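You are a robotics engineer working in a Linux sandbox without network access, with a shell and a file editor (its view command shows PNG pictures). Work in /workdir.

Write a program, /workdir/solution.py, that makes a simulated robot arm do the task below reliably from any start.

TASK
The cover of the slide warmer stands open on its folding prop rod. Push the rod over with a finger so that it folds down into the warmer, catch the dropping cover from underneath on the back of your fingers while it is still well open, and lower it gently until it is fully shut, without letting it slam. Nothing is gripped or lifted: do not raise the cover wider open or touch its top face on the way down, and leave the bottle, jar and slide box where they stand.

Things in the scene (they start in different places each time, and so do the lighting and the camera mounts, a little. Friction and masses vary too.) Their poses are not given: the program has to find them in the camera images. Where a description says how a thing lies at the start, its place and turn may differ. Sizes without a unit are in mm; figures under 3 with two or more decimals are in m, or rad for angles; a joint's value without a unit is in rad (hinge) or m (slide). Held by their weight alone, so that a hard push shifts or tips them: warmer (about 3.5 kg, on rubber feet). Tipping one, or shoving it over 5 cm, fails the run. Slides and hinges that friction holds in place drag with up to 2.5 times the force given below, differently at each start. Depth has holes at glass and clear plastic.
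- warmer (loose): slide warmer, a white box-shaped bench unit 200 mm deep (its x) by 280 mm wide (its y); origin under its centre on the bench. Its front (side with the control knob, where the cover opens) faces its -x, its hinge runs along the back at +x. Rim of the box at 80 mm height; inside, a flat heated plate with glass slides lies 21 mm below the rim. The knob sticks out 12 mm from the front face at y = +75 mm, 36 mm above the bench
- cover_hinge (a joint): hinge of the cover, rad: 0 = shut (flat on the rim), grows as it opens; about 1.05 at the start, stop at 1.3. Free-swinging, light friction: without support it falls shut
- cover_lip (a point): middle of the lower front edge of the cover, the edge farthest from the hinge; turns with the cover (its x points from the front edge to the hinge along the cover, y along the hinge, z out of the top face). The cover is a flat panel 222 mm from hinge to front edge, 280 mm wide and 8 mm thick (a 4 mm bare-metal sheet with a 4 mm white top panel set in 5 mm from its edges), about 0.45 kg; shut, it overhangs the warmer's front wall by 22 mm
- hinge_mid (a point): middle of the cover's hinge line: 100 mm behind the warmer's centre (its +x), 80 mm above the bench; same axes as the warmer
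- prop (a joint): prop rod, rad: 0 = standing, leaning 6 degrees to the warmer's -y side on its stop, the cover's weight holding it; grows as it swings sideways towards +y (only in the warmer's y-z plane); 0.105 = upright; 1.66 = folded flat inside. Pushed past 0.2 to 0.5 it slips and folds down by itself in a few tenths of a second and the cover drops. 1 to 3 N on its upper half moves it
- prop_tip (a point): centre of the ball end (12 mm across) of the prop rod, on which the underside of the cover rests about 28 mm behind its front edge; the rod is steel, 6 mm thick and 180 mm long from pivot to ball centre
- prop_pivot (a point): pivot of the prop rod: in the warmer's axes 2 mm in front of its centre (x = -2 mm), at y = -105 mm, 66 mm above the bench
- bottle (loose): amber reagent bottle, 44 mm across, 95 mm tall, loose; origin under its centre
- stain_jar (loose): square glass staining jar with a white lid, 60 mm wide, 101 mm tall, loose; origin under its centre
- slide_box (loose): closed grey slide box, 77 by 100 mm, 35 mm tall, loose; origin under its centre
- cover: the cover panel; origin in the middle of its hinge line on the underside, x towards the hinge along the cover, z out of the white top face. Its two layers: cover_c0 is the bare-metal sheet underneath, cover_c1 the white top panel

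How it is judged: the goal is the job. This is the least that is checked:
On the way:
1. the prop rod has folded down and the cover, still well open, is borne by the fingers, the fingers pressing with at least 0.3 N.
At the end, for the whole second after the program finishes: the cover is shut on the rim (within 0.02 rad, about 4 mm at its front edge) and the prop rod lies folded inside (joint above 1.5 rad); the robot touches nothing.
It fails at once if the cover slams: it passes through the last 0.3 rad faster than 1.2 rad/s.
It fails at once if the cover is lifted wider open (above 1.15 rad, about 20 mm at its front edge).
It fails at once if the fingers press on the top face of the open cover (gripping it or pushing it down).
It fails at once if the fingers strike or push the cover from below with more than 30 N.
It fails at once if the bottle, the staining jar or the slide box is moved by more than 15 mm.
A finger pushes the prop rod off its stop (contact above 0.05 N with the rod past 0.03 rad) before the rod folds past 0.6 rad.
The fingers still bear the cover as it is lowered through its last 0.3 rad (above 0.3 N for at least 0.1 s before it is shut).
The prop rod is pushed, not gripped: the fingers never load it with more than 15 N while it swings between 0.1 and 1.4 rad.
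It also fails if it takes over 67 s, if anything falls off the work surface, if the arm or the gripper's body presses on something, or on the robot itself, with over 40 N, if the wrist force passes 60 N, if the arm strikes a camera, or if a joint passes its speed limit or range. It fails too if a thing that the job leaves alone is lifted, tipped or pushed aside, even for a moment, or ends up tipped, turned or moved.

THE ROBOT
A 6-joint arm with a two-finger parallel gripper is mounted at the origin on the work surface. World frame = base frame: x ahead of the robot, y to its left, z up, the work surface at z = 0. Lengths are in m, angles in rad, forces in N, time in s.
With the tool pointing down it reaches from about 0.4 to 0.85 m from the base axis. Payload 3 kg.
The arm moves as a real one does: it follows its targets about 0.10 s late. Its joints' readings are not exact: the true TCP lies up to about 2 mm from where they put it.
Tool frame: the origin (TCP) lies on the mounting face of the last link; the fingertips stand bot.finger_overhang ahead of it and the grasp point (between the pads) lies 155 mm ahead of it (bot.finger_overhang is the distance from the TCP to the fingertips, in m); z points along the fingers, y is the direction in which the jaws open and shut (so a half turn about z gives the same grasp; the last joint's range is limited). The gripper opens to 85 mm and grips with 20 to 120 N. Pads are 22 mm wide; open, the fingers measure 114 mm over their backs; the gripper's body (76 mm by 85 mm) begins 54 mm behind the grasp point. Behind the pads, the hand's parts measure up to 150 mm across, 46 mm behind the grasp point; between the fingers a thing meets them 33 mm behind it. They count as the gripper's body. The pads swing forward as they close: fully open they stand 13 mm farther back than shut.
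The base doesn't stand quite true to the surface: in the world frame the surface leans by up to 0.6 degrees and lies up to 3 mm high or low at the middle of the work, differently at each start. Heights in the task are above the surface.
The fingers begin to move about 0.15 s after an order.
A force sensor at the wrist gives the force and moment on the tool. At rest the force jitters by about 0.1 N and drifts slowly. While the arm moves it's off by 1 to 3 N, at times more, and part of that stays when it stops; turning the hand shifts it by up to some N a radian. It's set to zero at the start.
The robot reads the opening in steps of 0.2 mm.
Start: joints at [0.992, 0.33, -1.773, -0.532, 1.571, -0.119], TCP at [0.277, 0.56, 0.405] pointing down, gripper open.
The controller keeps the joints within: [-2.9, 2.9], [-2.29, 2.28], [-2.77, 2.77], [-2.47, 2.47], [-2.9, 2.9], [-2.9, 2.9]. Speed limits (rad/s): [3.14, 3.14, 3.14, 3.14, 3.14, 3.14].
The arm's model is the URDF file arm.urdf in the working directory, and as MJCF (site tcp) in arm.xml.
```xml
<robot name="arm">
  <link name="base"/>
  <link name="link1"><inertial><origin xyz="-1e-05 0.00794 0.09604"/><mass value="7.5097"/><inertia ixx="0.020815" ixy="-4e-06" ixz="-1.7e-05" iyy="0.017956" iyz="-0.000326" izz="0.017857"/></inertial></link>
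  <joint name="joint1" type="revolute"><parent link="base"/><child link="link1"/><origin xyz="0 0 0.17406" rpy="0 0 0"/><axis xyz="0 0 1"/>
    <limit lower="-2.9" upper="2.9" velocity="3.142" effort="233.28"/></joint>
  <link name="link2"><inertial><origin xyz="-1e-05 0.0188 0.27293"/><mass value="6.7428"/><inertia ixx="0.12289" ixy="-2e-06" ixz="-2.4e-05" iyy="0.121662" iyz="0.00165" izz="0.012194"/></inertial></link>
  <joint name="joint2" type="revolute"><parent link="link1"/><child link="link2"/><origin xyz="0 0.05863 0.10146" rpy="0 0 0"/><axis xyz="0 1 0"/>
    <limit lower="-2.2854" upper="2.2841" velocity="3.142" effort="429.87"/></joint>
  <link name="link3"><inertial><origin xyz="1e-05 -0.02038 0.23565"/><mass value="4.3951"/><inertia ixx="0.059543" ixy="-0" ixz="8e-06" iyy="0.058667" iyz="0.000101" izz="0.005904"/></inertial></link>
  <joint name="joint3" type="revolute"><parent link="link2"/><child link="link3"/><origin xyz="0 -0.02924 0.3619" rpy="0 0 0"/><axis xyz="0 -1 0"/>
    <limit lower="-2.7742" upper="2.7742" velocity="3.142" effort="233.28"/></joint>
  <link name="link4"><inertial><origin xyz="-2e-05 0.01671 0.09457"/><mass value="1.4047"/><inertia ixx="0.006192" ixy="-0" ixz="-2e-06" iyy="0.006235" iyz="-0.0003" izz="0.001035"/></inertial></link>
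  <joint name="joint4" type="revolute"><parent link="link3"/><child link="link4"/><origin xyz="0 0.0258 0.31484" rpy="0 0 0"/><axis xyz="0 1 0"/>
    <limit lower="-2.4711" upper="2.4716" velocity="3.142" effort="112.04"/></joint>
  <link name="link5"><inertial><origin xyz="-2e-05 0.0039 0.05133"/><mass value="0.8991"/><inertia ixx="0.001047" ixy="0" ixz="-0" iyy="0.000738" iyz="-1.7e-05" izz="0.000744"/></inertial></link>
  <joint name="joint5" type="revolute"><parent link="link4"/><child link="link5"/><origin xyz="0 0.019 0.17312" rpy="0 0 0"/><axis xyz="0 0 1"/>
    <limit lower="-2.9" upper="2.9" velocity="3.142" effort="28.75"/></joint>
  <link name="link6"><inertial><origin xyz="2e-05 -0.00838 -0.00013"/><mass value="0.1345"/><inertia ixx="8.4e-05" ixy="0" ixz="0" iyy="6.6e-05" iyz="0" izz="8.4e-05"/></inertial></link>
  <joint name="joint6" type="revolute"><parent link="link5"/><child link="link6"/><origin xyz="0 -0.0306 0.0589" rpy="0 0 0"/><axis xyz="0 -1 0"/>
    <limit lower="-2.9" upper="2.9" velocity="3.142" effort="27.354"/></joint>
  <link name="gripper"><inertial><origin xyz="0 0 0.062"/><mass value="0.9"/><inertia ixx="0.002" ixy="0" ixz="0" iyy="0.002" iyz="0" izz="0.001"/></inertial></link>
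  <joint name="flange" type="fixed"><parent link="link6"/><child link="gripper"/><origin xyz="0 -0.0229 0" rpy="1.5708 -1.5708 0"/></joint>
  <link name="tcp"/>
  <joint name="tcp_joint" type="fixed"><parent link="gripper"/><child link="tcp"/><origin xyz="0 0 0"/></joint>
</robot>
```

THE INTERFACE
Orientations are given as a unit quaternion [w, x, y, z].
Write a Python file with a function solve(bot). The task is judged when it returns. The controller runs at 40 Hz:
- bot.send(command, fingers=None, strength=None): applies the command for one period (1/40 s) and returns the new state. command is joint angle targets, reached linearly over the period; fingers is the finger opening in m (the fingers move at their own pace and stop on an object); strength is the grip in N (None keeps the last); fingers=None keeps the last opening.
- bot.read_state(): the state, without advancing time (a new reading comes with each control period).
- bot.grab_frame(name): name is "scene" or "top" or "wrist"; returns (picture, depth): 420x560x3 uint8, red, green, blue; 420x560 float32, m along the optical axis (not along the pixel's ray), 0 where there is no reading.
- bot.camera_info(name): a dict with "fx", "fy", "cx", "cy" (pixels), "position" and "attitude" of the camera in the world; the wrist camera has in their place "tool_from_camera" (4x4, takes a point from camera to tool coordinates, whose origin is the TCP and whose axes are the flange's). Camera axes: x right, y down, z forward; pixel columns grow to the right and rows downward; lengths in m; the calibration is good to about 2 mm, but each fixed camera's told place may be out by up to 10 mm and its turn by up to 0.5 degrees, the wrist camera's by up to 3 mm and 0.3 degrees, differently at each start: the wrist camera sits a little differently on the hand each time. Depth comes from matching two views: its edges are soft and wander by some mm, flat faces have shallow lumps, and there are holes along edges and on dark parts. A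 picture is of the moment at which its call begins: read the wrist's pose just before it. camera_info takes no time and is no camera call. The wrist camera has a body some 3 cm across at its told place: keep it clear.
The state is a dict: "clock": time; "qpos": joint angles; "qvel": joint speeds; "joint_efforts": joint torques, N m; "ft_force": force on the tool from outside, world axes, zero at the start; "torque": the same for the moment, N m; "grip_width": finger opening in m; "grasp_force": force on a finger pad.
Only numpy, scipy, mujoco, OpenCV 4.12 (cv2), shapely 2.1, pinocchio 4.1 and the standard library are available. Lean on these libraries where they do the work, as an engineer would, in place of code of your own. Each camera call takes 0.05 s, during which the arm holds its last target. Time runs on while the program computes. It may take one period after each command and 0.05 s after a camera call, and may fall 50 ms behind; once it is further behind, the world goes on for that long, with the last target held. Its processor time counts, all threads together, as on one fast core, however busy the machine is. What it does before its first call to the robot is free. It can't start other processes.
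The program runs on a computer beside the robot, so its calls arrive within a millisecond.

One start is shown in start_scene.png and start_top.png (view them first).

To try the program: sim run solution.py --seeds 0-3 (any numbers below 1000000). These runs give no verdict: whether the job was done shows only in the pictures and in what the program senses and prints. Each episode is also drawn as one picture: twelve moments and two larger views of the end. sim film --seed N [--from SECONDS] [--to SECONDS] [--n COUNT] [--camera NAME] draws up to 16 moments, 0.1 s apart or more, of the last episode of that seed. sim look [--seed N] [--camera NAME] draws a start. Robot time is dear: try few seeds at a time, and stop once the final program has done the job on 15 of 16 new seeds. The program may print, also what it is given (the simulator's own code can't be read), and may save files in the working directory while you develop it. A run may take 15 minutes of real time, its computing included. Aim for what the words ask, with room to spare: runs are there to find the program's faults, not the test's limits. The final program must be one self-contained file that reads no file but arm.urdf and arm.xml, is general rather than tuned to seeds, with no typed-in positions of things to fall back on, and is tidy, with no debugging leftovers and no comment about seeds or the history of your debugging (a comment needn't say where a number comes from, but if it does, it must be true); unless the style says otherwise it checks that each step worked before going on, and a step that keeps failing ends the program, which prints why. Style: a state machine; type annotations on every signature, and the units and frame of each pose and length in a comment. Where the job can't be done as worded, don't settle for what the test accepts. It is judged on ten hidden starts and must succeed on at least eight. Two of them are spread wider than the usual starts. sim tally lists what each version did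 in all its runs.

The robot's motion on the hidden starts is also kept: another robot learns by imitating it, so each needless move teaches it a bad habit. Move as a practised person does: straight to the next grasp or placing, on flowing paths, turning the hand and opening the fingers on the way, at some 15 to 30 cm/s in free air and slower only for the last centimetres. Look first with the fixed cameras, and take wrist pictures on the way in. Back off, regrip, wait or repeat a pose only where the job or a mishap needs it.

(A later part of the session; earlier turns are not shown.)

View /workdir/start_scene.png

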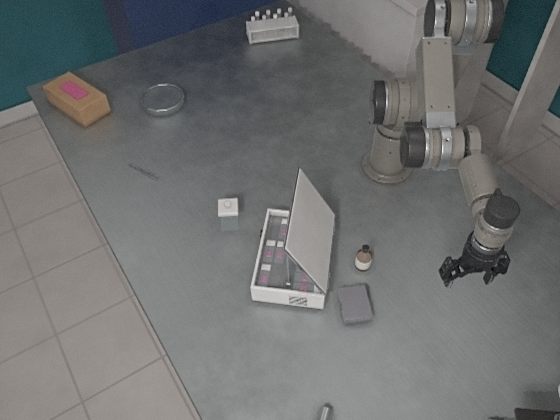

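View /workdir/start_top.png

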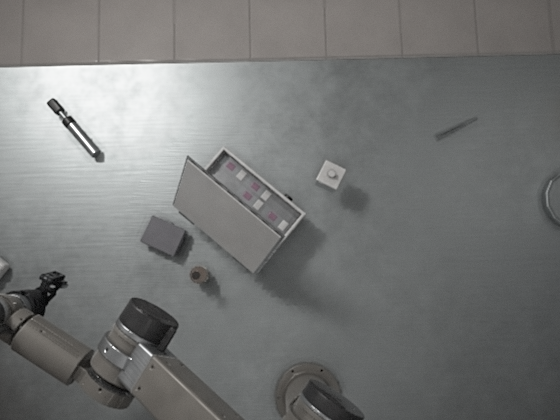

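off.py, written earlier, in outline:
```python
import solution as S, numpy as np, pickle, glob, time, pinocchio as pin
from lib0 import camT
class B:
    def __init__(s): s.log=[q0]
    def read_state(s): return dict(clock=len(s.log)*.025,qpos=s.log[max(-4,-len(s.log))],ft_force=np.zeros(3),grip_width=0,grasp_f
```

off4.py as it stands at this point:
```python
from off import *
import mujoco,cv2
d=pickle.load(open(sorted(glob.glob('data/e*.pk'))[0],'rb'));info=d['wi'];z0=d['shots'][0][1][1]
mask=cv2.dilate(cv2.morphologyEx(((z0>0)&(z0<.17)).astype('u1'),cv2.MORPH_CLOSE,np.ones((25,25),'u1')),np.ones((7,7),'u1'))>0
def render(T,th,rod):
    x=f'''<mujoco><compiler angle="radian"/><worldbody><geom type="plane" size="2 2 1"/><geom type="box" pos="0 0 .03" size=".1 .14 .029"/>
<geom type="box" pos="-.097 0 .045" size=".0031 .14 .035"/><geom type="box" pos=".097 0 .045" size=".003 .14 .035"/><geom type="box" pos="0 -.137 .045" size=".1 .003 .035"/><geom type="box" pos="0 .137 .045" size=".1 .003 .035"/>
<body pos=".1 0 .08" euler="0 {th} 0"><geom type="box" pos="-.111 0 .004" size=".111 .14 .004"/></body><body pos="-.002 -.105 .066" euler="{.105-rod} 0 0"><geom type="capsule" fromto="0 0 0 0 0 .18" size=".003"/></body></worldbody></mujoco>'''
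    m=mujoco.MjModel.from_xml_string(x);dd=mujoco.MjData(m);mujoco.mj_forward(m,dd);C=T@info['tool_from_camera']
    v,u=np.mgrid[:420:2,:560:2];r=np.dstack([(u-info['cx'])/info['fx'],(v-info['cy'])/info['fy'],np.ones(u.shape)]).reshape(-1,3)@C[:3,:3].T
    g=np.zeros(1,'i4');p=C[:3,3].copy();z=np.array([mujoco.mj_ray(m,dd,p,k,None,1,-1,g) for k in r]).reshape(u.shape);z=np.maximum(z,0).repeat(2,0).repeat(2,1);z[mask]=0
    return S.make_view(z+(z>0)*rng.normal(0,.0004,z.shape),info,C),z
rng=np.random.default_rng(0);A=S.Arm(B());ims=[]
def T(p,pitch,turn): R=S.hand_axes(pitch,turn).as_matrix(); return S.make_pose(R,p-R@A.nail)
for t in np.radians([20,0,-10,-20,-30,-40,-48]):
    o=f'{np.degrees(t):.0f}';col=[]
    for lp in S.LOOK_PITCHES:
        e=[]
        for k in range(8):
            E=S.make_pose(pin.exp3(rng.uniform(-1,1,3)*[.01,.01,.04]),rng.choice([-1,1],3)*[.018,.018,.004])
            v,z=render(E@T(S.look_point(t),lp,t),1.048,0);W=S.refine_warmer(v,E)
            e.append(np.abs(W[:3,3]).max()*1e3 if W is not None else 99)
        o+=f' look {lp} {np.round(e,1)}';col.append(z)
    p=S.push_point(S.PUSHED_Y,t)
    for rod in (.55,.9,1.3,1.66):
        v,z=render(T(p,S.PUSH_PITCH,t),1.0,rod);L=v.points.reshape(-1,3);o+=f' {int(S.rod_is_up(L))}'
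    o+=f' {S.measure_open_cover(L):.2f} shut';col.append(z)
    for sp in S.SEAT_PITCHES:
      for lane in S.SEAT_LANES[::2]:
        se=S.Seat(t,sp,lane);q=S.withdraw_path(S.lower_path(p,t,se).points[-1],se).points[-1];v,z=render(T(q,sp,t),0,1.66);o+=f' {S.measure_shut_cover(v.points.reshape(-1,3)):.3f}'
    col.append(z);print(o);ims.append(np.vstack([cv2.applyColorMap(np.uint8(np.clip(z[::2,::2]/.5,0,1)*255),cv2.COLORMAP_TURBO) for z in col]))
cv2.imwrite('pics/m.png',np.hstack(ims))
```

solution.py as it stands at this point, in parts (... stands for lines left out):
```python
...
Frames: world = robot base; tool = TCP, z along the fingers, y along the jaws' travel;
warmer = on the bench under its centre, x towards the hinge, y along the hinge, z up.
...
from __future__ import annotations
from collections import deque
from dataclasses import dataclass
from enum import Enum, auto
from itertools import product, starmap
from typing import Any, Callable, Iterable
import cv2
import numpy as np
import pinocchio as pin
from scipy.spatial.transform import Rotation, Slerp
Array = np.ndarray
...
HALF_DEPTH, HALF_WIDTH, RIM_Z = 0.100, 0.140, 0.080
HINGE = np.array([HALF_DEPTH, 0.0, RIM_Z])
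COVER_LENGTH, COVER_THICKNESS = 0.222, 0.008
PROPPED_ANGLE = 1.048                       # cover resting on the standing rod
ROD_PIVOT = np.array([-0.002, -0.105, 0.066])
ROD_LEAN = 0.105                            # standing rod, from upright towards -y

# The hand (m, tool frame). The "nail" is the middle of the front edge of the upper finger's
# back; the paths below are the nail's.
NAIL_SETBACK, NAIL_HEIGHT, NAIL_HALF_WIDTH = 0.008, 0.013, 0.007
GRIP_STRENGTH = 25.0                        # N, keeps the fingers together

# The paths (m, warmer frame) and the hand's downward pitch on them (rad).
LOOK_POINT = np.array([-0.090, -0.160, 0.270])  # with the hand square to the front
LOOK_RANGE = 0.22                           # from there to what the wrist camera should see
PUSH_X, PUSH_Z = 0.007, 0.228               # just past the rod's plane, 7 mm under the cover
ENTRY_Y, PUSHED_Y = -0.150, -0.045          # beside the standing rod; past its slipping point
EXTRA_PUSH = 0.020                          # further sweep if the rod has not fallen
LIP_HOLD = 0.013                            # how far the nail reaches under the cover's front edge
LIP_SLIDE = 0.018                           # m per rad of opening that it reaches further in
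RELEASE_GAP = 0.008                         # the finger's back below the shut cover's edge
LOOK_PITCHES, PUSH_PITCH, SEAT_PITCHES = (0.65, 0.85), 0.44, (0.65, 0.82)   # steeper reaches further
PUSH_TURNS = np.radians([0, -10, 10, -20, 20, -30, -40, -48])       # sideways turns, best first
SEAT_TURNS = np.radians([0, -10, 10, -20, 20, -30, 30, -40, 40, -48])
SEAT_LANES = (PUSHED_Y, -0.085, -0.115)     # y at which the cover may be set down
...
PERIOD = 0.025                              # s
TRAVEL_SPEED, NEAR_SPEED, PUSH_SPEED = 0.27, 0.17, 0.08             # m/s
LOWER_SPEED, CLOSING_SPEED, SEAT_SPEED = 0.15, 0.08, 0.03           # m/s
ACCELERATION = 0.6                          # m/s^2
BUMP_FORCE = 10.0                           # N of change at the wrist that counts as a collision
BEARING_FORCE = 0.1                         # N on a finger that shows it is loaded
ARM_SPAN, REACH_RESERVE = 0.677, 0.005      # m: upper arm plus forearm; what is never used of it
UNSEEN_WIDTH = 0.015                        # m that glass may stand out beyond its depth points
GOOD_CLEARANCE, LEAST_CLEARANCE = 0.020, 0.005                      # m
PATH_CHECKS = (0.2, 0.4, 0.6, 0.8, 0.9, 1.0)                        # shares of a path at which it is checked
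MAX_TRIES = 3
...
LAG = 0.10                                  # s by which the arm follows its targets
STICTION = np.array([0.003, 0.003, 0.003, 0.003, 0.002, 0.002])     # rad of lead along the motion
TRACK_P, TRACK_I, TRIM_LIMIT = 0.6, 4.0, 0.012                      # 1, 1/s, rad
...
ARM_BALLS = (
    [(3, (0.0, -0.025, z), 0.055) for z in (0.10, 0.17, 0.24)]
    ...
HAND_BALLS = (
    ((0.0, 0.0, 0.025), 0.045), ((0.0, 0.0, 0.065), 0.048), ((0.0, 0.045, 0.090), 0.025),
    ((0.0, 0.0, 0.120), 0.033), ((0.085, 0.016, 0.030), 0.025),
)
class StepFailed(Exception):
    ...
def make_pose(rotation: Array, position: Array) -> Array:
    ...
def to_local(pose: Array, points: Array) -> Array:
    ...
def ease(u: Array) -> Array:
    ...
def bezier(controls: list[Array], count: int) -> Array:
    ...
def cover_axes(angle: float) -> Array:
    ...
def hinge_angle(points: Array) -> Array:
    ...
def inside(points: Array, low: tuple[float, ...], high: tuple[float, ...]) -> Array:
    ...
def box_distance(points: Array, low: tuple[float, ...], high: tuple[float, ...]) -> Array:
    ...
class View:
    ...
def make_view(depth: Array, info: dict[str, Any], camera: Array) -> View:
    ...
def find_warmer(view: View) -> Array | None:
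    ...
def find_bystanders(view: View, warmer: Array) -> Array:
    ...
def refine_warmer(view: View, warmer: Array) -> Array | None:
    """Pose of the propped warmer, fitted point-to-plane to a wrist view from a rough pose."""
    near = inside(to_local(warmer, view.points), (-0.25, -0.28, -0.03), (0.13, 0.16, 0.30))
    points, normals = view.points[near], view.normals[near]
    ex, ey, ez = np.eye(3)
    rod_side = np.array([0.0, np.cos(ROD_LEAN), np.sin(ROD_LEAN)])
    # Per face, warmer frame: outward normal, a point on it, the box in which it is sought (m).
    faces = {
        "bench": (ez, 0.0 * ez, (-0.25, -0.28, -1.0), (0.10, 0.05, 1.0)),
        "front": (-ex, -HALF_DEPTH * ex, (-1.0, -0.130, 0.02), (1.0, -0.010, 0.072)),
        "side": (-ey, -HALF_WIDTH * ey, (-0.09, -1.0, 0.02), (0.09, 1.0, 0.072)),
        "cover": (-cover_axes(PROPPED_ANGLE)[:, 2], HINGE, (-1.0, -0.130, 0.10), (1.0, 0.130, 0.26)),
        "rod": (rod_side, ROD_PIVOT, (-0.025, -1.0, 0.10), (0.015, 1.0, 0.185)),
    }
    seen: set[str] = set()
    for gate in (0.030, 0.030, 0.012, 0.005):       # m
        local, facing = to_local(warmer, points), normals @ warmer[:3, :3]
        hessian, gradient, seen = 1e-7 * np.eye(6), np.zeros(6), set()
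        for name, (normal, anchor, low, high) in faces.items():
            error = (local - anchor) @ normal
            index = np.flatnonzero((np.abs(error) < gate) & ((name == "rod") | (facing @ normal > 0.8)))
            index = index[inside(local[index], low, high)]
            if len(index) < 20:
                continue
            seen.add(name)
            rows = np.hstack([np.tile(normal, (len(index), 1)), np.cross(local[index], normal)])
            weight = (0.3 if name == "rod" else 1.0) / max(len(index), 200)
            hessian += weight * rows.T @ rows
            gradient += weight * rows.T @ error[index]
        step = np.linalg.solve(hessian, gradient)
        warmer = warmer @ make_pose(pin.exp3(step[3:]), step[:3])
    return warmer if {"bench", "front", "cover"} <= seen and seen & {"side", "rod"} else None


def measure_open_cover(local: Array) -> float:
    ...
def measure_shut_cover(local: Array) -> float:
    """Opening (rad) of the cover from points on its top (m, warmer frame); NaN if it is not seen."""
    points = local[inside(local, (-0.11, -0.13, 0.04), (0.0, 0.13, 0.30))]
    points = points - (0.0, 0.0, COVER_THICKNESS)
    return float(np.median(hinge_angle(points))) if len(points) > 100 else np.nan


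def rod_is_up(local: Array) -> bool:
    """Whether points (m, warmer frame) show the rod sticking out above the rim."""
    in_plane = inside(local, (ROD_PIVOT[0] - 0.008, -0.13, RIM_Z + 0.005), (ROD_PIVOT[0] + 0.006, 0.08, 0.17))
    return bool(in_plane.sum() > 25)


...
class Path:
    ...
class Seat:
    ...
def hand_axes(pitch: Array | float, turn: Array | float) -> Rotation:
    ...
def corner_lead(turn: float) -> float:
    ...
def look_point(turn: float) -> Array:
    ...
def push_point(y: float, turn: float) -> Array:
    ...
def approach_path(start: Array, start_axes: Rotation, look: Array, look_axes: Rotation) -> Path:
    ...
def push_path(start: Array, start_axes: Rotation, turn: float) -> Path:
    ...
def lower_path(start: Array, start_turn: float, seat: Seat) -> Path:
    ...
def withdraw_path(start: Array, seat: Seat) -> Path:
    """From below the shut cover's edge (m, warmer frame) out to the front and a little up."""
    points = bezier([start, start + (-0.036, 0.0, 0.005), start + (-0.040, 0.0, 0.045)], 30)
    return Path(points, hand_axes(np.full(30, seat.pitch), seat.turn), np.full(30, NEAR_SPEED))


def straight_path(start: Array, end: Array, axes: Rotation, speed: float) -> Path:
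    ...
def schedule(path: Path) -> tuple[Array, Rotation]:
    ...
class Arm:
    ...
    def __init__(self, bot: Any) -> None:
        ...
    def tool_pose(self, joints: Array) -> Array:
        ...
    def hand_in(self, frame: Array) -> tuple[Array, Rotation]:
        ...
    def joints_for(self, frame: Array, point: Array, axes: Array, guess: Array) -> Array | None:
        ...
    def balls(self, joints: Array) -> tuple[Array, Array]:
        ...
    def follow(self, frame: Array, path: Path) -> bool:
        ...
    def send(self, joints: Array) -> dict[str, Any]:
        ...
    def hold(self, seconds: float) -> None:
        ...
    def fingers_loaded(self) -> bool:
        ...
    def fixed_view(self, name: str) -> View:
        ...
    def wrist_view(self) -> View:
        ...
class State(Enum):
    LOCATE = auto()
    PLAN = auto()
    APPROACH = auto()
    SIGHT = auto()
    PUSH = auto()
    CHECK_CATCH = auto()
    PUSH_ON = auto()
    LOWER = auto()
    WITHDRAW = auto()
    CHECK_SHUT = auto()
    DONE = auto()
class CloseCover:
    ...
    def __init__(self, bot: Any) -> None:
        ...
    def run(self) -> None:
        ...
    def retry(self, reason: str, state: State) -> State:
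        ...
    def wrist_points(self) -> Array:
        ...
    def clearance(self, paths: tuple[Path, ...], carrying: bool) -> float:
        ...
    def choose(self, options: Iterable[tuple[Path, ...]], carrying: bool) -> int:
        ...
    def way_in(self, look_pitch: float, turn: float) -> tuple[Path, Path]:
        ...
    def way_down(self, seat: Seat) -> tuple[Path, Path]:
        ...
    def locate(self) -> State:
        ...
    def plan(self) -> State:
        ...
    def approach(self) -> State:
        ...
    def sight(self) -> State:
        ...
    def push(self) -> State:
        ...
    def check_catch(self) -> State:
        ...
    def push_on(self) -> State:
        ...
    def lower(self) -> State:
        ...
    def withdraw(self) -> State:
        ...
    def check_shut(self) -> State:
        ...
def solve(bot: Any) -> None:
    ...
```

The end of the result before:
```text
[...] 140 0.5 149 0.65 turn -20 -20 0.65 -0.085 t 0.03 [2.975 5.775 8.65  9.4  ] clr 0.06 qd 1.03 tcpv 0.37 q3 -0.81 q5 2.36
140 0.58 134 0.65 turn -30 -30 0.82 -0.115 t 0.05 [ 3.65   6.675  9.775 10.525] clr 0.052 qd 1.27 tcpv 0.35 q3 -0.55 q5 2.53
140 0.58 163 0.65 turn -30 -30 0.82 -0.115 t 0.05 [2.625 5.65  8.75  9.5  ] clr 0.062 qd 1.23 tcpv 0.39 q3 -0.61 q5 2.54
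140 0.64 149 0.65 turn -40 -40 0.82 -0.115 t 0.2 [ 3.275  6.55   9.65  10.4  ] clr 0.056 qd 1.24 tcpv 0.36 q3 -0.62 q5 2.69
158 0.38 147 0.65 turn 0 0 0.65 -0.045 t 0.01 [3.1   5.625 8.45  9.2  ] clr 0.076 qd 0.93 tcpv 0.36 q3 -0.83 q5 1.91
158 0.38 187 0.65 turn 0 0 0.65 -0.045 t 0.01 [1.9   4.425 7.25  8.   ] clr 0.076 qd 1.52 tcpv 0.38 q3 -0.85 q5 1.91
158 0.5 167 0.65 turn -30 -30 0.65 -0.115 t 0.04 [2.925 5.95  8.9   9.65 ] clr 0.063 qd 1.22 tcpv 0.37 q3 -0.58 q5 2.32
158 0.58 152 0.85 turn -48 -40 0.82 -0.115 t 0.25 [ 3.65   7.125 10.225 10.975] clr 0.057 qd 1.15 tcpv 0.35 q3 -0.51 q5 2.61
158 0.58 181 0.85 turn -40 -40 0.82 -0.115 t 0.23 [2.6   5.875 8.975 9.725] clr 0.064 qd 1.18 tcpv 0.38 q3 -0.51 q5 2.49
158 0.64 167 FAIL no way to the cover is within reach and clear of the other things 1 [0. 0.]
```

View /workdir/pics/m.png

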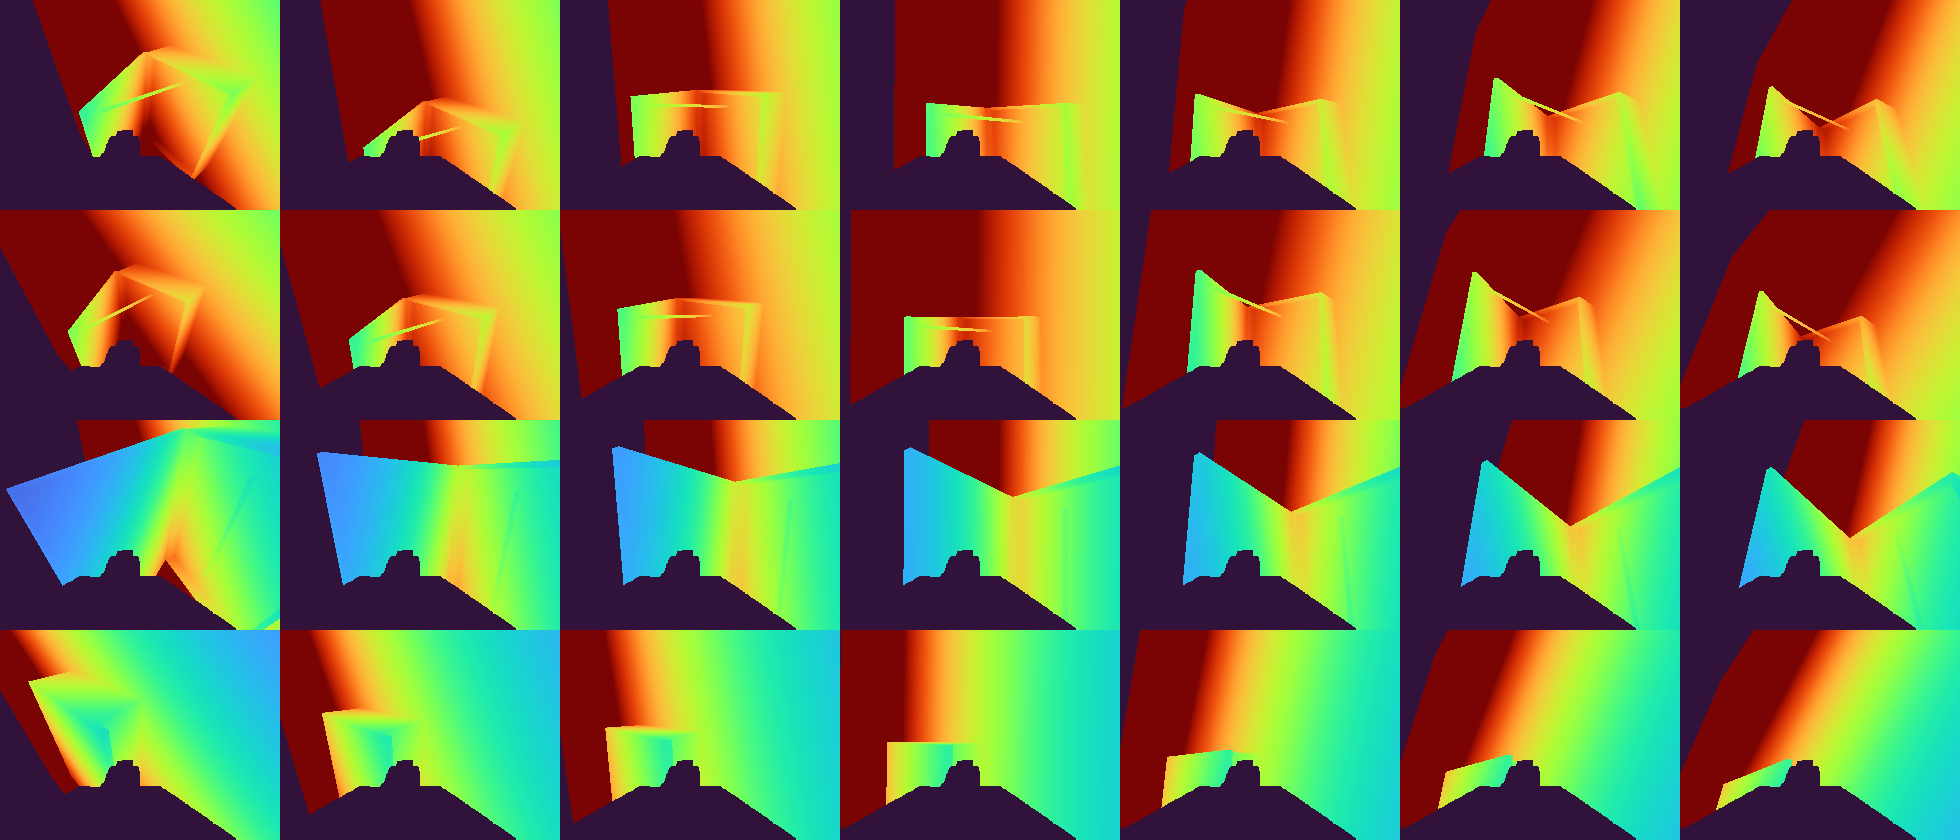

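```bash
cd /workdir; sed 's/^            seen.add(name)/            seen.add(name); print(gate,name,len(index),local[index].mean(0),error[index].mean().round(4))/' solution.py > sd.py; cat > off5.py <<'E'
exec(open('off4.py').read().split('for t in np.radians')[0])
import sd,io,contextlib
t=np.radians(-20);n=0
for k in range(20):
    E=S.make_pose(pin.exp3(rng.uniform(-1,1,3)*[.01,.01,.04]),rng.choice([-1,1],3)*[.018,.018,.004])
    v,z=render(E@T(S.look_point(t),.65,t),1.048,0)
    f=io.StringIO()
    with contextlib.redirect_stdout(f): W=sd.refine_warmer(v,E)
    if W is None or np.abs(W[:3,3]).max()>.005:
        print(E[:3,3],f.getvalue());n+=1
        if n==2:break
E
python3 off5.py
```

```text
[-0.018 -0.018 -0.004] 0.03 bench 13312 [-0.0945 -0.1414  0.0048] 0.0048
0.03 front 806 [-0.0795 -0.0648  0.0475] -0.0205
0.03 side 24 [-0.0775 -0.1224  0.0513] -0.0176
0.03 cover 1200 [ 0.0456 -0.079   0.215 ] -0.0203
0.03 bench 12907 [-0.1156 -0.1454 -0.    ] -0.0
0.03 front 903 [-0.1005 -0.0693  0.0473] 0.0005
0.03 side 38 [ 0.0477 -0.1123  0.0587] -0.0277
0.03 cover 1132 [ 0.0207 -0.0952  0.2173] 0.0001
0.03 rod 98 [-0.004  -0.1143  0.1465] -0.0008
0.012 bench 12483 [-0.1221 -0.1473  0.0006] 0.0006
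0.012 front 922 [-0.0999 -0.0695  0.0473] -0.0001
0.012 side 30 [ 0.0529 -0.1308  0.0578] -0.0092
0.012 cover 1020 [ 0.0185 -0.1035  0.2199] 0.0008
0.012 rod 28 [-0.0056 -0.1259  0.1581] -0.0111
0.005 bench 12021 [-0.1197 -0.1509  0.0001] 0.0001
0.005 front 915 [-0.0994 -0.0694  0.0471] -0.0006
0.005 cover 924 [ 0.0197 -0.1082  0.2191] 0.0001

[0.018 0.018 0.004] 0.03 bench 9381 [-0.1009 -0.1603 -0.0031] -0.0031
0.03 front 909 [-0.1183 -0.0699  0.0477] 0.0183
0.03 side 54 [ 0.0346 -0.1376  0.0566] -0.0024
0.03 cover 1746 [ 0.0104 -0.0965  0.2011] 0.0172
0.03 rod 110 [-0.0226 -0.131   0.1468] -0.0174
0.03 bench 9158 [-0.0864 -0.1563  0.0002] 0.0002
0.03 front 855 [-0.0999 -0.0695  0.0477] -0.0001
0.03 side 44 [ 0.0425 -0.1321  0.0577] -0.0079
0.03 cover 1817 [ 0.0292 -0.0928  0.2023] 0.0003
0.03 rod 109 [-0.005  -0.1245  0.1466] -0.0109
0.012 bench 9153 [-0.0865 -0.1561  0.0003] 0.0003
0.012 front 856 [-0.0998 -0.0698  0.0477] -0.0002
0.012 side 30 [ 0.0556 -0.135   0.0577] -0.005
0.012 cover 1817 [ 0.0292 -0.0927  0.2024] 0.0002
0.012 rod 81 [-0.0051 -0.1237  0.1491] -0.0099
0.005 bench 9115 [-0.0862 -0.1547  0.0002] 0.0002
0.005 front 864 [-0.0999 -0.0702  0.0471] -0.0001
0.005 cover 1800 [ 0.0292 -0.0917  0.2025] 0.0002
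```

```bash
cd /workdir; python3 - <<'E'
s=open('solution.py').read()
def R(a,b):
    global s
    assert s.count(a)==1,a
    s=s.replace(a,b)
R("(-0.09, -1.0, 0.02), (0.09, 1.0, 0.072)","(-0.09, -1.0, 0.015), (0.09, 1.0, 0.050)")
R("            if len(index) < 20:",'            if len(index) < (15 if name == "rod" else 100):')
R('''(0.3 if name == "rod" else 1.0) / max(len(index), 200)''',"1.0 / max(len(index), 400)")
R("[-0.090, -0.160, 0.270]","[-0.090, -0.150, 0.270]")
R("LOOK_RANGE = 0.22 ","LOOK_RANGE = 0.20 ")
R('''def rod_is_up''','''def rod_is_up''')
R("start + (-0.040, 0.0, 0.045)]","start + (-0.040, 0.0, 0.045)]")
open('solution.py','w').write(s)
E
OMP_NUM_THREADS=1 python3 off4.py; cat solution.py dbg_tail.py > dbg.py; for s in 9 31; do sim run dbg.py --seeds $s; done
```

```text
20 look 0.65 [0.7 0.7 0.6 0.8 0.7 0.7 0.6 0.7] look 0.85 [0.7 0.7 0.6 0.7 0.6 0.8 0.6 0.6] 1 1 1 0 1.00 shut -0.001 -0.000 -0.000 -0.000
0 look 0.65 [0.3 0.5 0.6 0.4 0.3 0.5 0.5 0.5] look 0.85 [0.5 0.4 0.4 0.2 0.3 0.4 0.3 0.4] 1 1 1 0 1.00 shut -0.001 -0.000 -0.000 -0.000
-10 look 0.65 [0.3 0.1 0.3 0.6 0.4 0.2 0.2 0.2] look 0.85 [0.2 0.6 0.2 0.2 0.1 0.5 0.2 0.1] 1 1 1 0 1.00 shut -0.001 -0.000 -0.000 -0.000
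-20 look 0.65 [0.1 0.1 0.6 0.5 0.4 0.3 0.4 0.1] look 0.85 [0.1 0.1 0.1 0.1 0.1 0.5 0.1 0.1] 1 1 1 0 1.00 shut -0.001 -0.000 -0.000 -0.000
-30 look 0.65 [1.  1.  0.7 1.  0.5 1.  0.9 0.6] look 0.85 [0.7 0.9 1.1 1.1 0.9 0.6 0.7 1. ] 1 1 1 0 1.00 shut -0.001 -0.000 -0.000 -0.000
-40 look 0.65 [1.3 1.3 1.2 1.4 1.1 1.5 1.1 1.1] look 0.85 [1.1 1.4 1.3 1.4 1.5 1.1 1.4 1.4] 1 1 1 0 1.00 shut -0.000 -0.000 -0.000 -0.000
-48 look 0.65 [1.7 1.7 1.6 1.5 1.2 1.3 1.5 1.3] look 0.85 [1.7 1.5 1.7 1.6 1.5 1.5 1.7 1.4] 1 1 1 0 1.00 shut -0.000 0.000 -0.000 -0.000
seed 9: ran (10.98 s, 0.16 s of it while the program computed)
  peaks (forces smoothed over 0.04 s; joint_speed as a share of its limit): {'wrist_N': 2.24, 'joint_speed': 0.31}
  printed:
    Rod folded; cover caught at 1.00 rad
    Cover shut (0.003 rad)
    W [ 0.503  0.112 -0.001] 146 {'look_pitch': 0.65, 'push_turn': -0.35, 'seat': [-0.349, 0.65, -0.045, 0.013]} {'APPROACH': 0.07, 'PUSH': 3.12, 'LOWER': 6.0, 'WITHDRAW': 8.85}
    first touch [   3. -136.  230.] pushG 0.8 rodticks 19 seat at [-110.8  -45.    74.7] end z 63.0 G lower 0.0 1.08 G other 0.0 xerr -0.5 0.4 w 0.43
seed 9 drawn, picture: /workdir/pics/film_17_9.png
1 run
seed 31: ran (11.27 s, 0.07 s of it while the program computed)
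  peaks (forces smoothed over 0.04 s; joint_speed as a share of its limit): {'wrist_N': 2.51, 'joint_speed': 0.36}
  printed:
    Rod folded; cover caught at 0.99 rad
    Cover shut (0.000 rad)
    W [0.585 0.061 0.001] 132 {'look_pitch': 0.65, 'push_turn': -0.35, 'seat': [-0.349, 0.65, -0.045, 0.013]} {'APPROACH': 0.07, 'PUSH': 3.5, 'LOWER': 6.35, 'WITHDRAW': 9.2}
    first touch [   5. -135.  229.] pushG 0.8 rodticks 13 seat at [-110.8  -45.    75.4] end z 63.0 G lower 0.0 0.73 G other 0.0 xerr -0.6 0.2 w 0.43
seed 31 drawn, picture: /workdir/pics/film_18_31.png
1 run
```

```bash
cd /workdir; cat > an4.py <<'E'
import sys; from off import *
for f in sorted(glob.glob('data/r*.pk'))[-int(sys.argv[1]):]:
    d=pickle.load(open(f,'rb'));A=S.Arm(B());W=d['W']
    def nail(q): T=np.linalg.inv(W)@A.tool_pose(q); return T[:3,3]+T[:3,:3]@A.nail
    print('PUSH',' '.join(f"{nail(s['qpos'])[1]*1e3:.0f}:{s['grasp_force']:.2f}" for n,q,s in d['log'] if n=='PUSH' and nail(s['qpos'])[0]>0))
    print('LOWER',' '.join(f"{S.hinge_angle(nail(s['qpos'])):.2f}:{s['grasp_force']:.1f}" for n,q,s in d['log'] if n=='LOWER'))
E
python3 an4.py 2
(cat solution.py dbg_tail.py; cat <<'E'
def _hook(c):
    p=c.plan
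    def plan():
        r=p(); c.look_pitch=.85; c.push_turn=np.radians(-48); c.seat=Seat(np.radians(-40),.82,-.115); return r
    c.plan=plan
E
) > dbg2.py; sim run dbg2.py --seeds 9; python3 an4.py 1
(cat solution.py dbg_tail.py; cat <<'E'
def _hook(c):
    p=c.plan
    def plan():
        r=p(); c.push_turn=np.radians(20); c.seat=Seat(np.radians(20),.65,-.045,.023); return r
    c.plan=plan
E
) > dbg3.py; sim run dbg3.py --seeds 5; python3 an4.py 1
```

```text
PUSH -167:0.00 -166:0.00 -165:0.00 -164:0.00 -163:0.00 -162:0.00 -160:0.00 -157:0.00 -154:0.00 -152:0.00 -149:0.00 -147:0.00 -144:0.00 -142:0.00 -140:0.00 -138:0.00 -136:0.22 -134:0.23 -132:0.24 -130:0.23 -128:0.22 -126:0.20 -124:0.19 -122:0.18 -120:0.18 -118:0.17 -116:0.14 -114:0.11 -112:0.08 -111:0.09 -109:0.09 -107:0.05 -105:0.04 -103:0.04 -101:0.03 -99:0.03 -97:0.02 -95:0.02 -93:0.03 -91:0.02 -89:0.01 -87:0.00 -85:0.00 -83:0.00 -81:0.00 -79:0.00 -77:0.00 -75:0.00 -73:0.00 -71:0.00 -69:0.00 -67:0.56 -65:0.69 -63:0.79 -61:0.73 -59:0.60 -57:0.47 -55:0.51 -53:0.50 -52:0.48 -50:0.51 -49:0.50 -48:0.50 -47:0.50
LOWER 1.00:0.5 1.00:0.5 1.00:0.5 1.00:0.5 1.00:0.5 1.00:0.5 1.00:0.4 0.99:0.4 0.99:0.4 0.98:0.1 0.97:0.0 0.95:0.0 0.94:0.0 0.92:0.0 0.90:0.0 0.89:0.0 0.87:0.0 0.85:0.0 0.83:0.0 0.81:0.0 0.80:0.0 0.78:0.0 0.76:0.4 0.74:1.1 0.72:0.6 0.70:0.5 0.68:0.5 0.66:0.6 0.65:0.6 0.63:0.6 0.61:0.6 0.59:0.6 0.57:0.6 0.56:0.7 0.54:0.6 0.52:0.6 0.50:0.6 0.49:0.6 0.47:0.7 0.45:0.7 0.44:0.6 0.42:0.6 0.41:0.6 0.39:0.6 0.38:0.6 0.37:0.6 0.35:0.6 0.34:0.6 0.33:0.6 0.32:0.6 0.31:0.6 0.30:0.6 0.29:0.6 0.28:0.6 0.27:0.6 0.26:0.6 0.25:0.6 0.24:0.7 0.23:0.8 0.22:0.8 0.21:0.7 0.20:0.7 0.19:0.6 0.18:0.6 0.17:0.6 0.16:0.6 0.15:0.6 0.14:0.6 0.13:0.6 0.12:0.6 0.11:0.6 0.10:0.6 0.09:0.6 0.08:0.6 0.08:0.6 0.07:0.6 0.06:0.6 0.05:0.6 0.05:0.6 0.04:0.6 0.04:0.6 0.03:0.6 0.02:0.6 0.02:0.6 0.02:0.6 0.01:0.6 0.01:0.6 0.00:0.6 -0.00:0.6 -0.00:0.6 -0.01:0.6 -0.01:0.6 -0.01:0.6 -0.02:0.6 -0.02:0.6 -0.03:0.6 -0.03:0.0 -0.03:0.0 -0.04:0.0 -0.04:0.0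 -0.04:0.0 -0.05:0.0 -0.05:0.0 -0.05:0.0 -0.06:0.0 -0.06:0.0 -0.06:0.0 -0.07:0.0 -0.07:0.0 -0.07:0.0 -0.08:0.0 -0.08:0.0 -0.08:0.0 -0.08:0.0
PUSH -168:0.00 -167:0.00 -166:0.00 -165:0.00 -164:0.00 -162:0.00 -161:0.00 -159:0.00 -157:0.00 -154:0.00 -152:0.00 -150:0.00 -147:0.00 -145:0.00 -143:0.00 -141:0.00 -139:0.00 -137:0.00 -135:0.15 -133:0.19 -130:0.18 -128:0.17 -126:0.17 -123:0.16 -121:0.15 -119:0.15 -117:0.14 -115:0.12 -113:0.09 -111:0.07 -109:0.03 -107:0.01 -105:0.01 -103:0.00 -101:0.00 -99:0.00 -97:0.00 -95:0.00 -93:0.00 -91:0.00 -90:0.00 -88:0.00 -86:0.00 -84:0.00 -82:0.00 -80:0.00 -78:0.00 -76:0.00 -74:0.76 -72:0.72 -70:0.70 -68:0.72 -66:0.73 -64:0.75 -62:0.75 -60:0.76 -58:0.76 -56:0.74 -54:0.69 -53:0.62 -51:0.55 -50:0.49 -48:0.46 -47:0.44 -46:0.43
LOWER 1.00:0.4 1.00:0.4 1.00:0.3 1.00:0.2 1.00:0.2 1.00:0.1 1.00:0.1 0.99:0.1 0.99:0.0 0.98:0.0 0.97:0.0 0.95:0.0 0.94:0.0 0.92:0.0 0.90:0.0 0.89:0.0 0.87:0.0 0.85:0.0 0.83:0.0 0.81:0.0 0.80:0.0 0.78:0.0 0.76:0.0 0.74:0.6 0.73:0.0 0.71:0.7 0.69:0.2 0.67:0.1 0.65:0.2 0.63:0.3 0.61:0.3 0.59:0.3 0.58:0.3 0.56:0.3 0.54:0.3 0.52:0.3 0.51:0.3 0.49:0.3 0.47:0.4 0.45:0.4 0.44:0.3 0.42:0.3 0.41:0.3 0.39:0.3 0.38:0.3 0.37:0.3 0.35:0.3 0.34:0.3 0.33:0.3 0.32:0.3 0.31:0.3 0.30:0.3 0.29:0.3 0.28:0.3 0.27:0.3 0.26:0.3 0.25:0.4 0.24:0.5 0.23:0.5 0.22:0.5 0.21:0.5 0.20:0.4 0.19:0.4 0.18:0.4 0.17:0.4 0.16:0.3 0.15:0.3 0.14:0.3 0.13:0.3 0.12:0.4 0.11:0.4 0.10:0.4 0.09:0.4 0.08:0.4 0.08:0.4 0.07:0.4 0.06:0.4 0.05:0.4 0.05:0.4 0.04:0.4 0.03:0.4 0.03:0.4 0.02:0.4 0.02:0.4 0.02:0.4 0.01:0.4 0.01:0.4 0.00:0.4 -0.00:0.4 -0.00:0.4 -0.01:0.4 -0.01:0.4 -0.02:0.4 -0.02:0.4 -0.02:0.2 -0.03:0.0 -0.03:0.0 -0.03:0.0 -0.04:0.0 -0.04:0.0 -0.04:0.0 -0.05:0.0 -0.05:0.0 -0.05:0.0 -0.06:0.0 -0.06:0.0 -0.06:0.0 -0.07:0.0 -0.07:0.0 -0.07:0.0 -0.08:0.0 -0.08:0.0 -0.08:0.0 -0.08:0.0
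seed 9: stopped at 7.27 s: the program stopped with an error, or used up its computing time (7.27 s)
  peaks (forces smoothed over 0.04 s; joint_speed as a share of its limit): {'wrist_N': 1.75, 'joint_speed': 0.21}
  printed:
    Traceback (most recent call last):
      File "/workdir/dbg2.py", line 683, in solve
        print('W',W[:3,3].round(3),round(np.degrees(np.arctan2(W[1,0],W[0,0]))),{k:(round(float(v),2) if k!='seat' else np.round(list(vars(v).values()),3).tolist()) for k,v in vars(c).items() if k not in('arm','warmer','bystanders','state','setbacks')},t0)
                                                                                          ~~~~~^^^
    TypeError: float() argument must be a string or a real number, not 'function'
    CHECK_CATCH: the cover does not lie on the fingers; trying again
    CHECK_CATCH: the cover does not lie on the fingers; trying again
    Stopped in CHECK_CATCH: the cover does not lie on the fingers
seed 9 drawn, picture: /workdir/pics/film_19_9.png
1 run
PUSH -168:0.00 -167:0.00 -166:0.00 -165:0.00 -164:0.00 -162:0.00 -161:0.00 -159:0.00 -157:0.00 -154:0.00 -152:0.00 -150:0.00 -147:0.00 -145:0.00 -143:0.00 -141:0.00 -139:0.00 -137:0.00 -135:0.15 -133:0.19 -130:0.18 -128:0.17 -126:0.17 -123:0.16 -121:0.15 -119:0.15 -117:0.14 -115:0.12 -113:0.09 -111:0.07 -109:0.03 -107:0.01 -105:0.01 -103:0.00 -101:0.00 -99:0.00 -97:0.00 -95:0.00 -93:0.00 -91:0.00 -90:0.00 -88:0.00 -86:0.00 -84:0.00 -82:0.00 -80:0.00 -78:0.00 -76:0.00 -74:0.76 -72:0.72 -70:0.70 -68:0.72 -66:0.73 -64:0.75 -62:0.75 -60:0.76 -58:0.76 -56:0.74 -54:0.69 -53:0.62 -51:0.55 -50:0.49 -48:0.46 -47:0.44 -46:0.43
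LOWER 1.00:0.4 1.00:0.4 1.00:0.3 1.00:0.2 1.00:0.2 1.00:0.1 1.00:0.1 0.99:0.1 0.99:0.0 0.98:0.0 0.97:0.0 0.95:0.0 0.94:0.0 0.92:0.0 0.90:0.0 0.89:0.0 0.87:0.0 0.85:0.0 0.83:0.0 0.81:0.0 0.80:0.0 0.78:0.0 0.76:0.0 0.74:0.6 0.73:0.0 0.71:0.7 0.69:0.2 0.67:0.1 0.65:0.2 0.63:0.3 0.61:0.3 0.59:0.3 0.58:0.3 0.56:0.3 0.54:0.3 0.52:0.3 0.51:0.3 0.49:0.3 0.47:0.4 0.45:0.4 0.44:0.3 0.42:0.3 0.41:0.3 0.39:0.3 0.38:0.3 0.37:0.3 0.35:0.3 0.34:0.3 0.33:0.3 0.32:0.3 0.31:0.3 0.30:0.3 0.29:0.3 0.28:0.3 0.27:0.3 0.26:0.3 0.25:0.4 0.24:0.5 0.23:0.5 0.22:0.5 0.21:0.5 0.20:0.4 0.19:0.4 0.18:0.4 0.17:0.4 0.16:0.3 0.15:0.3 0.14:0.3 0.13:0.3 0.12:0.4 0.11:0.4 0.10:0.4 0.09:0.4 0.08:0.4 0.08:0.4 0.07:0.4 0.06:0.4 0.05:0.4 0.05:0.4 0.04:0.4 0.03:0.4 0.03:0.4 0.02:0.4 0.02:0.4 0.02:0.4 0.01:0.4 0.01:0.4 0.00:0.4 -0.00:0.4 -0.00:0.4 -0.01:0.4 -0.01:0.4 -0.02:0.4 -0.02:0.4 -0.02:0.2 -0.03:0.0 -0.03:0.0 -0.03:0.0 -0.04:0.0 -0.04:0.0 -0.04:0.0 -0.05:0.0 -0.05:0.0 -0.05:0.0 -0.06:0.0 -0.06:0.0 -0.06:0.0 -0.07:0.0 -0.07:0.0 -0.07:0.0 -0.08:0.0 -0.08:0.0 -0.08:0.0 -0.08:0.0
seed 5: stopped at 7.36 s: the program stopped with an error, or used up its computing time (7.36 s, 0.06 s of it while the program computed)
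  peaks (forces smoothed over 0.04 s; joint_speed as a share of its limit): {'wrist_N': 13.78, 'joint_speed': 0.27}
  printed:
    Traceback (most recent call last):
      File "/workdir/dbg3.py", line 683, in solve
        print('W',W[:3,3].round(3),round(np.degrees(np.arctan2(W[1,0],W[0,0]))),{k:(round(float(v),2) if k!='seat' else np.round(list(vars(v).values()),3).tolist()) for k,v in vars(c).items() if k not in('arm','warmer','bystanders','state','setbacks')},t0)
                                                                                          ~~~~~^^^
    TypeError: float() argument must be a string or a real number, not 'function'
    Rod folded; cover caught at 1.01 rad
    Stopped in LOWER: the hand met something while lowering the cover
seed 5 drawn, picture: /workdir/pics/film_20_5.png
1 run
PUSH -168:0.00 -167:0.00 -166:0.00 -165:0.00 -164:0.00 -162:0.00 -161:0.00 -159:0.00 -157:0.00 -154:0.00 -152:0.00 -150:0.00 -147:0.00 -145:0.00 -143:0.00 -141:0.00 -139:0.00 -137:0.00 -135:0.15 -133:0.19 -130:0.18 -128:0.17 -126:0.17 -123:0.16 -121:0.15 -119:0.15 -117:0.14 -115:0.12 -113:0.09 -111:0.07 -109:0.03 -107:0.01 -105:0.01 -103:0.00 -101:0.00 -99:0.00 -97:0.00 -95:0.00 -93:0.00 -91:0.00 -90:0.00 -88:0.00 -86:0.00 -84:0.00 -82:0.00 -80:0.00 -78:0.00 -76:0.00 -74:0.76 -72:0.72 -70:0.70 -68:0.72 -66:0.73 -64:0.75 -62:0.75 -60:0.76 -58:0.76 -56:0.74 -54:0.69 -53:0.62 -51:0.55 -50:0.49 -48:0.46 -47:0.44 -46:0.43
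LOWER 1.00:0.4 1.00:0.4 1.00:0.3 1.00:0.2 1.00:0.2 1.00:0.1 1.00:0.1 0.99:0.1 0.99:0.0 0.98:0.0 0.97:0.0 0.95:0.0 0.94:0.0 0.92:0.0 0.90:0.0 0.89:0.0 0.87:0.0 0.85:0.0 0.83:0.0 0.81:0.0 0.80:0.0 0.78:0.0 0.76:0.0 0.74:0.6 0.73:0.0 0.71:0.7 0.69:0.2 0.67:0.1 0.65:0.2 0.63:0.3 0.61:0.3 0.59:0.3 0.58:0.3 0.56:0.3 0.54:0.3 0.52:0.3 0.51:0.3 0.49:0.3 0.47:0.4 0.45:0.4 0.44:0.3 0.42:0.3 0.41:0.3 0.39:0.3 0.38:0.3 0.37:0.3 0.35:0.3 0.34:0.3 0.33:0.3 0.32:0.3 0.31:0.3 0.30:0.3 0.29:0.3 0.28:0.3 0.27:0.3 0.26:0.3 0.25:0.4 0.24:0.5 0.23:0.5 0.22:0.5 0.21:0.5 0.20:0.4 0.19:0.4 0.18:0.4 0.17:0.4 0.16:0.3 0.15:0.3 0.14:0.3 0.13:0.3 0.12:0.4 0.11:0.4 0.10:0.4 0.09:0.4 0.08:0.4 0.08:0.4 0.07:0.4 0.06:0.4 0.05:0.4 0.05:0.4 0.04:0.4 0.03:0.4 0.03:0.4 0.02:0.4 0.02:0.4 0.02:0.4 0.01:0.4 0.01:0.4 0.00:0.4 -0.00:0.4 -0.00:0.4 -0.01:0.4 -0.01:0.4 -0.02:0.4 -0.02:0.4 -0.02:0.2 -0.03:0.0 -0.03:0.0 -0.03:0.0 -0.04:0.0 -0.04:0.0 -0.04:0.0 -0.05:0.0 -0.05:0.0 -0.05:0.0 -0.06:0.0 -0.06:0.0 -0.06:0.0 -0.07:0.0 -0.07:0.0 -0.07:0.0 -0.08:0.0 -0.08:0.0 -0.08:0.0 -0.08:0.0
```

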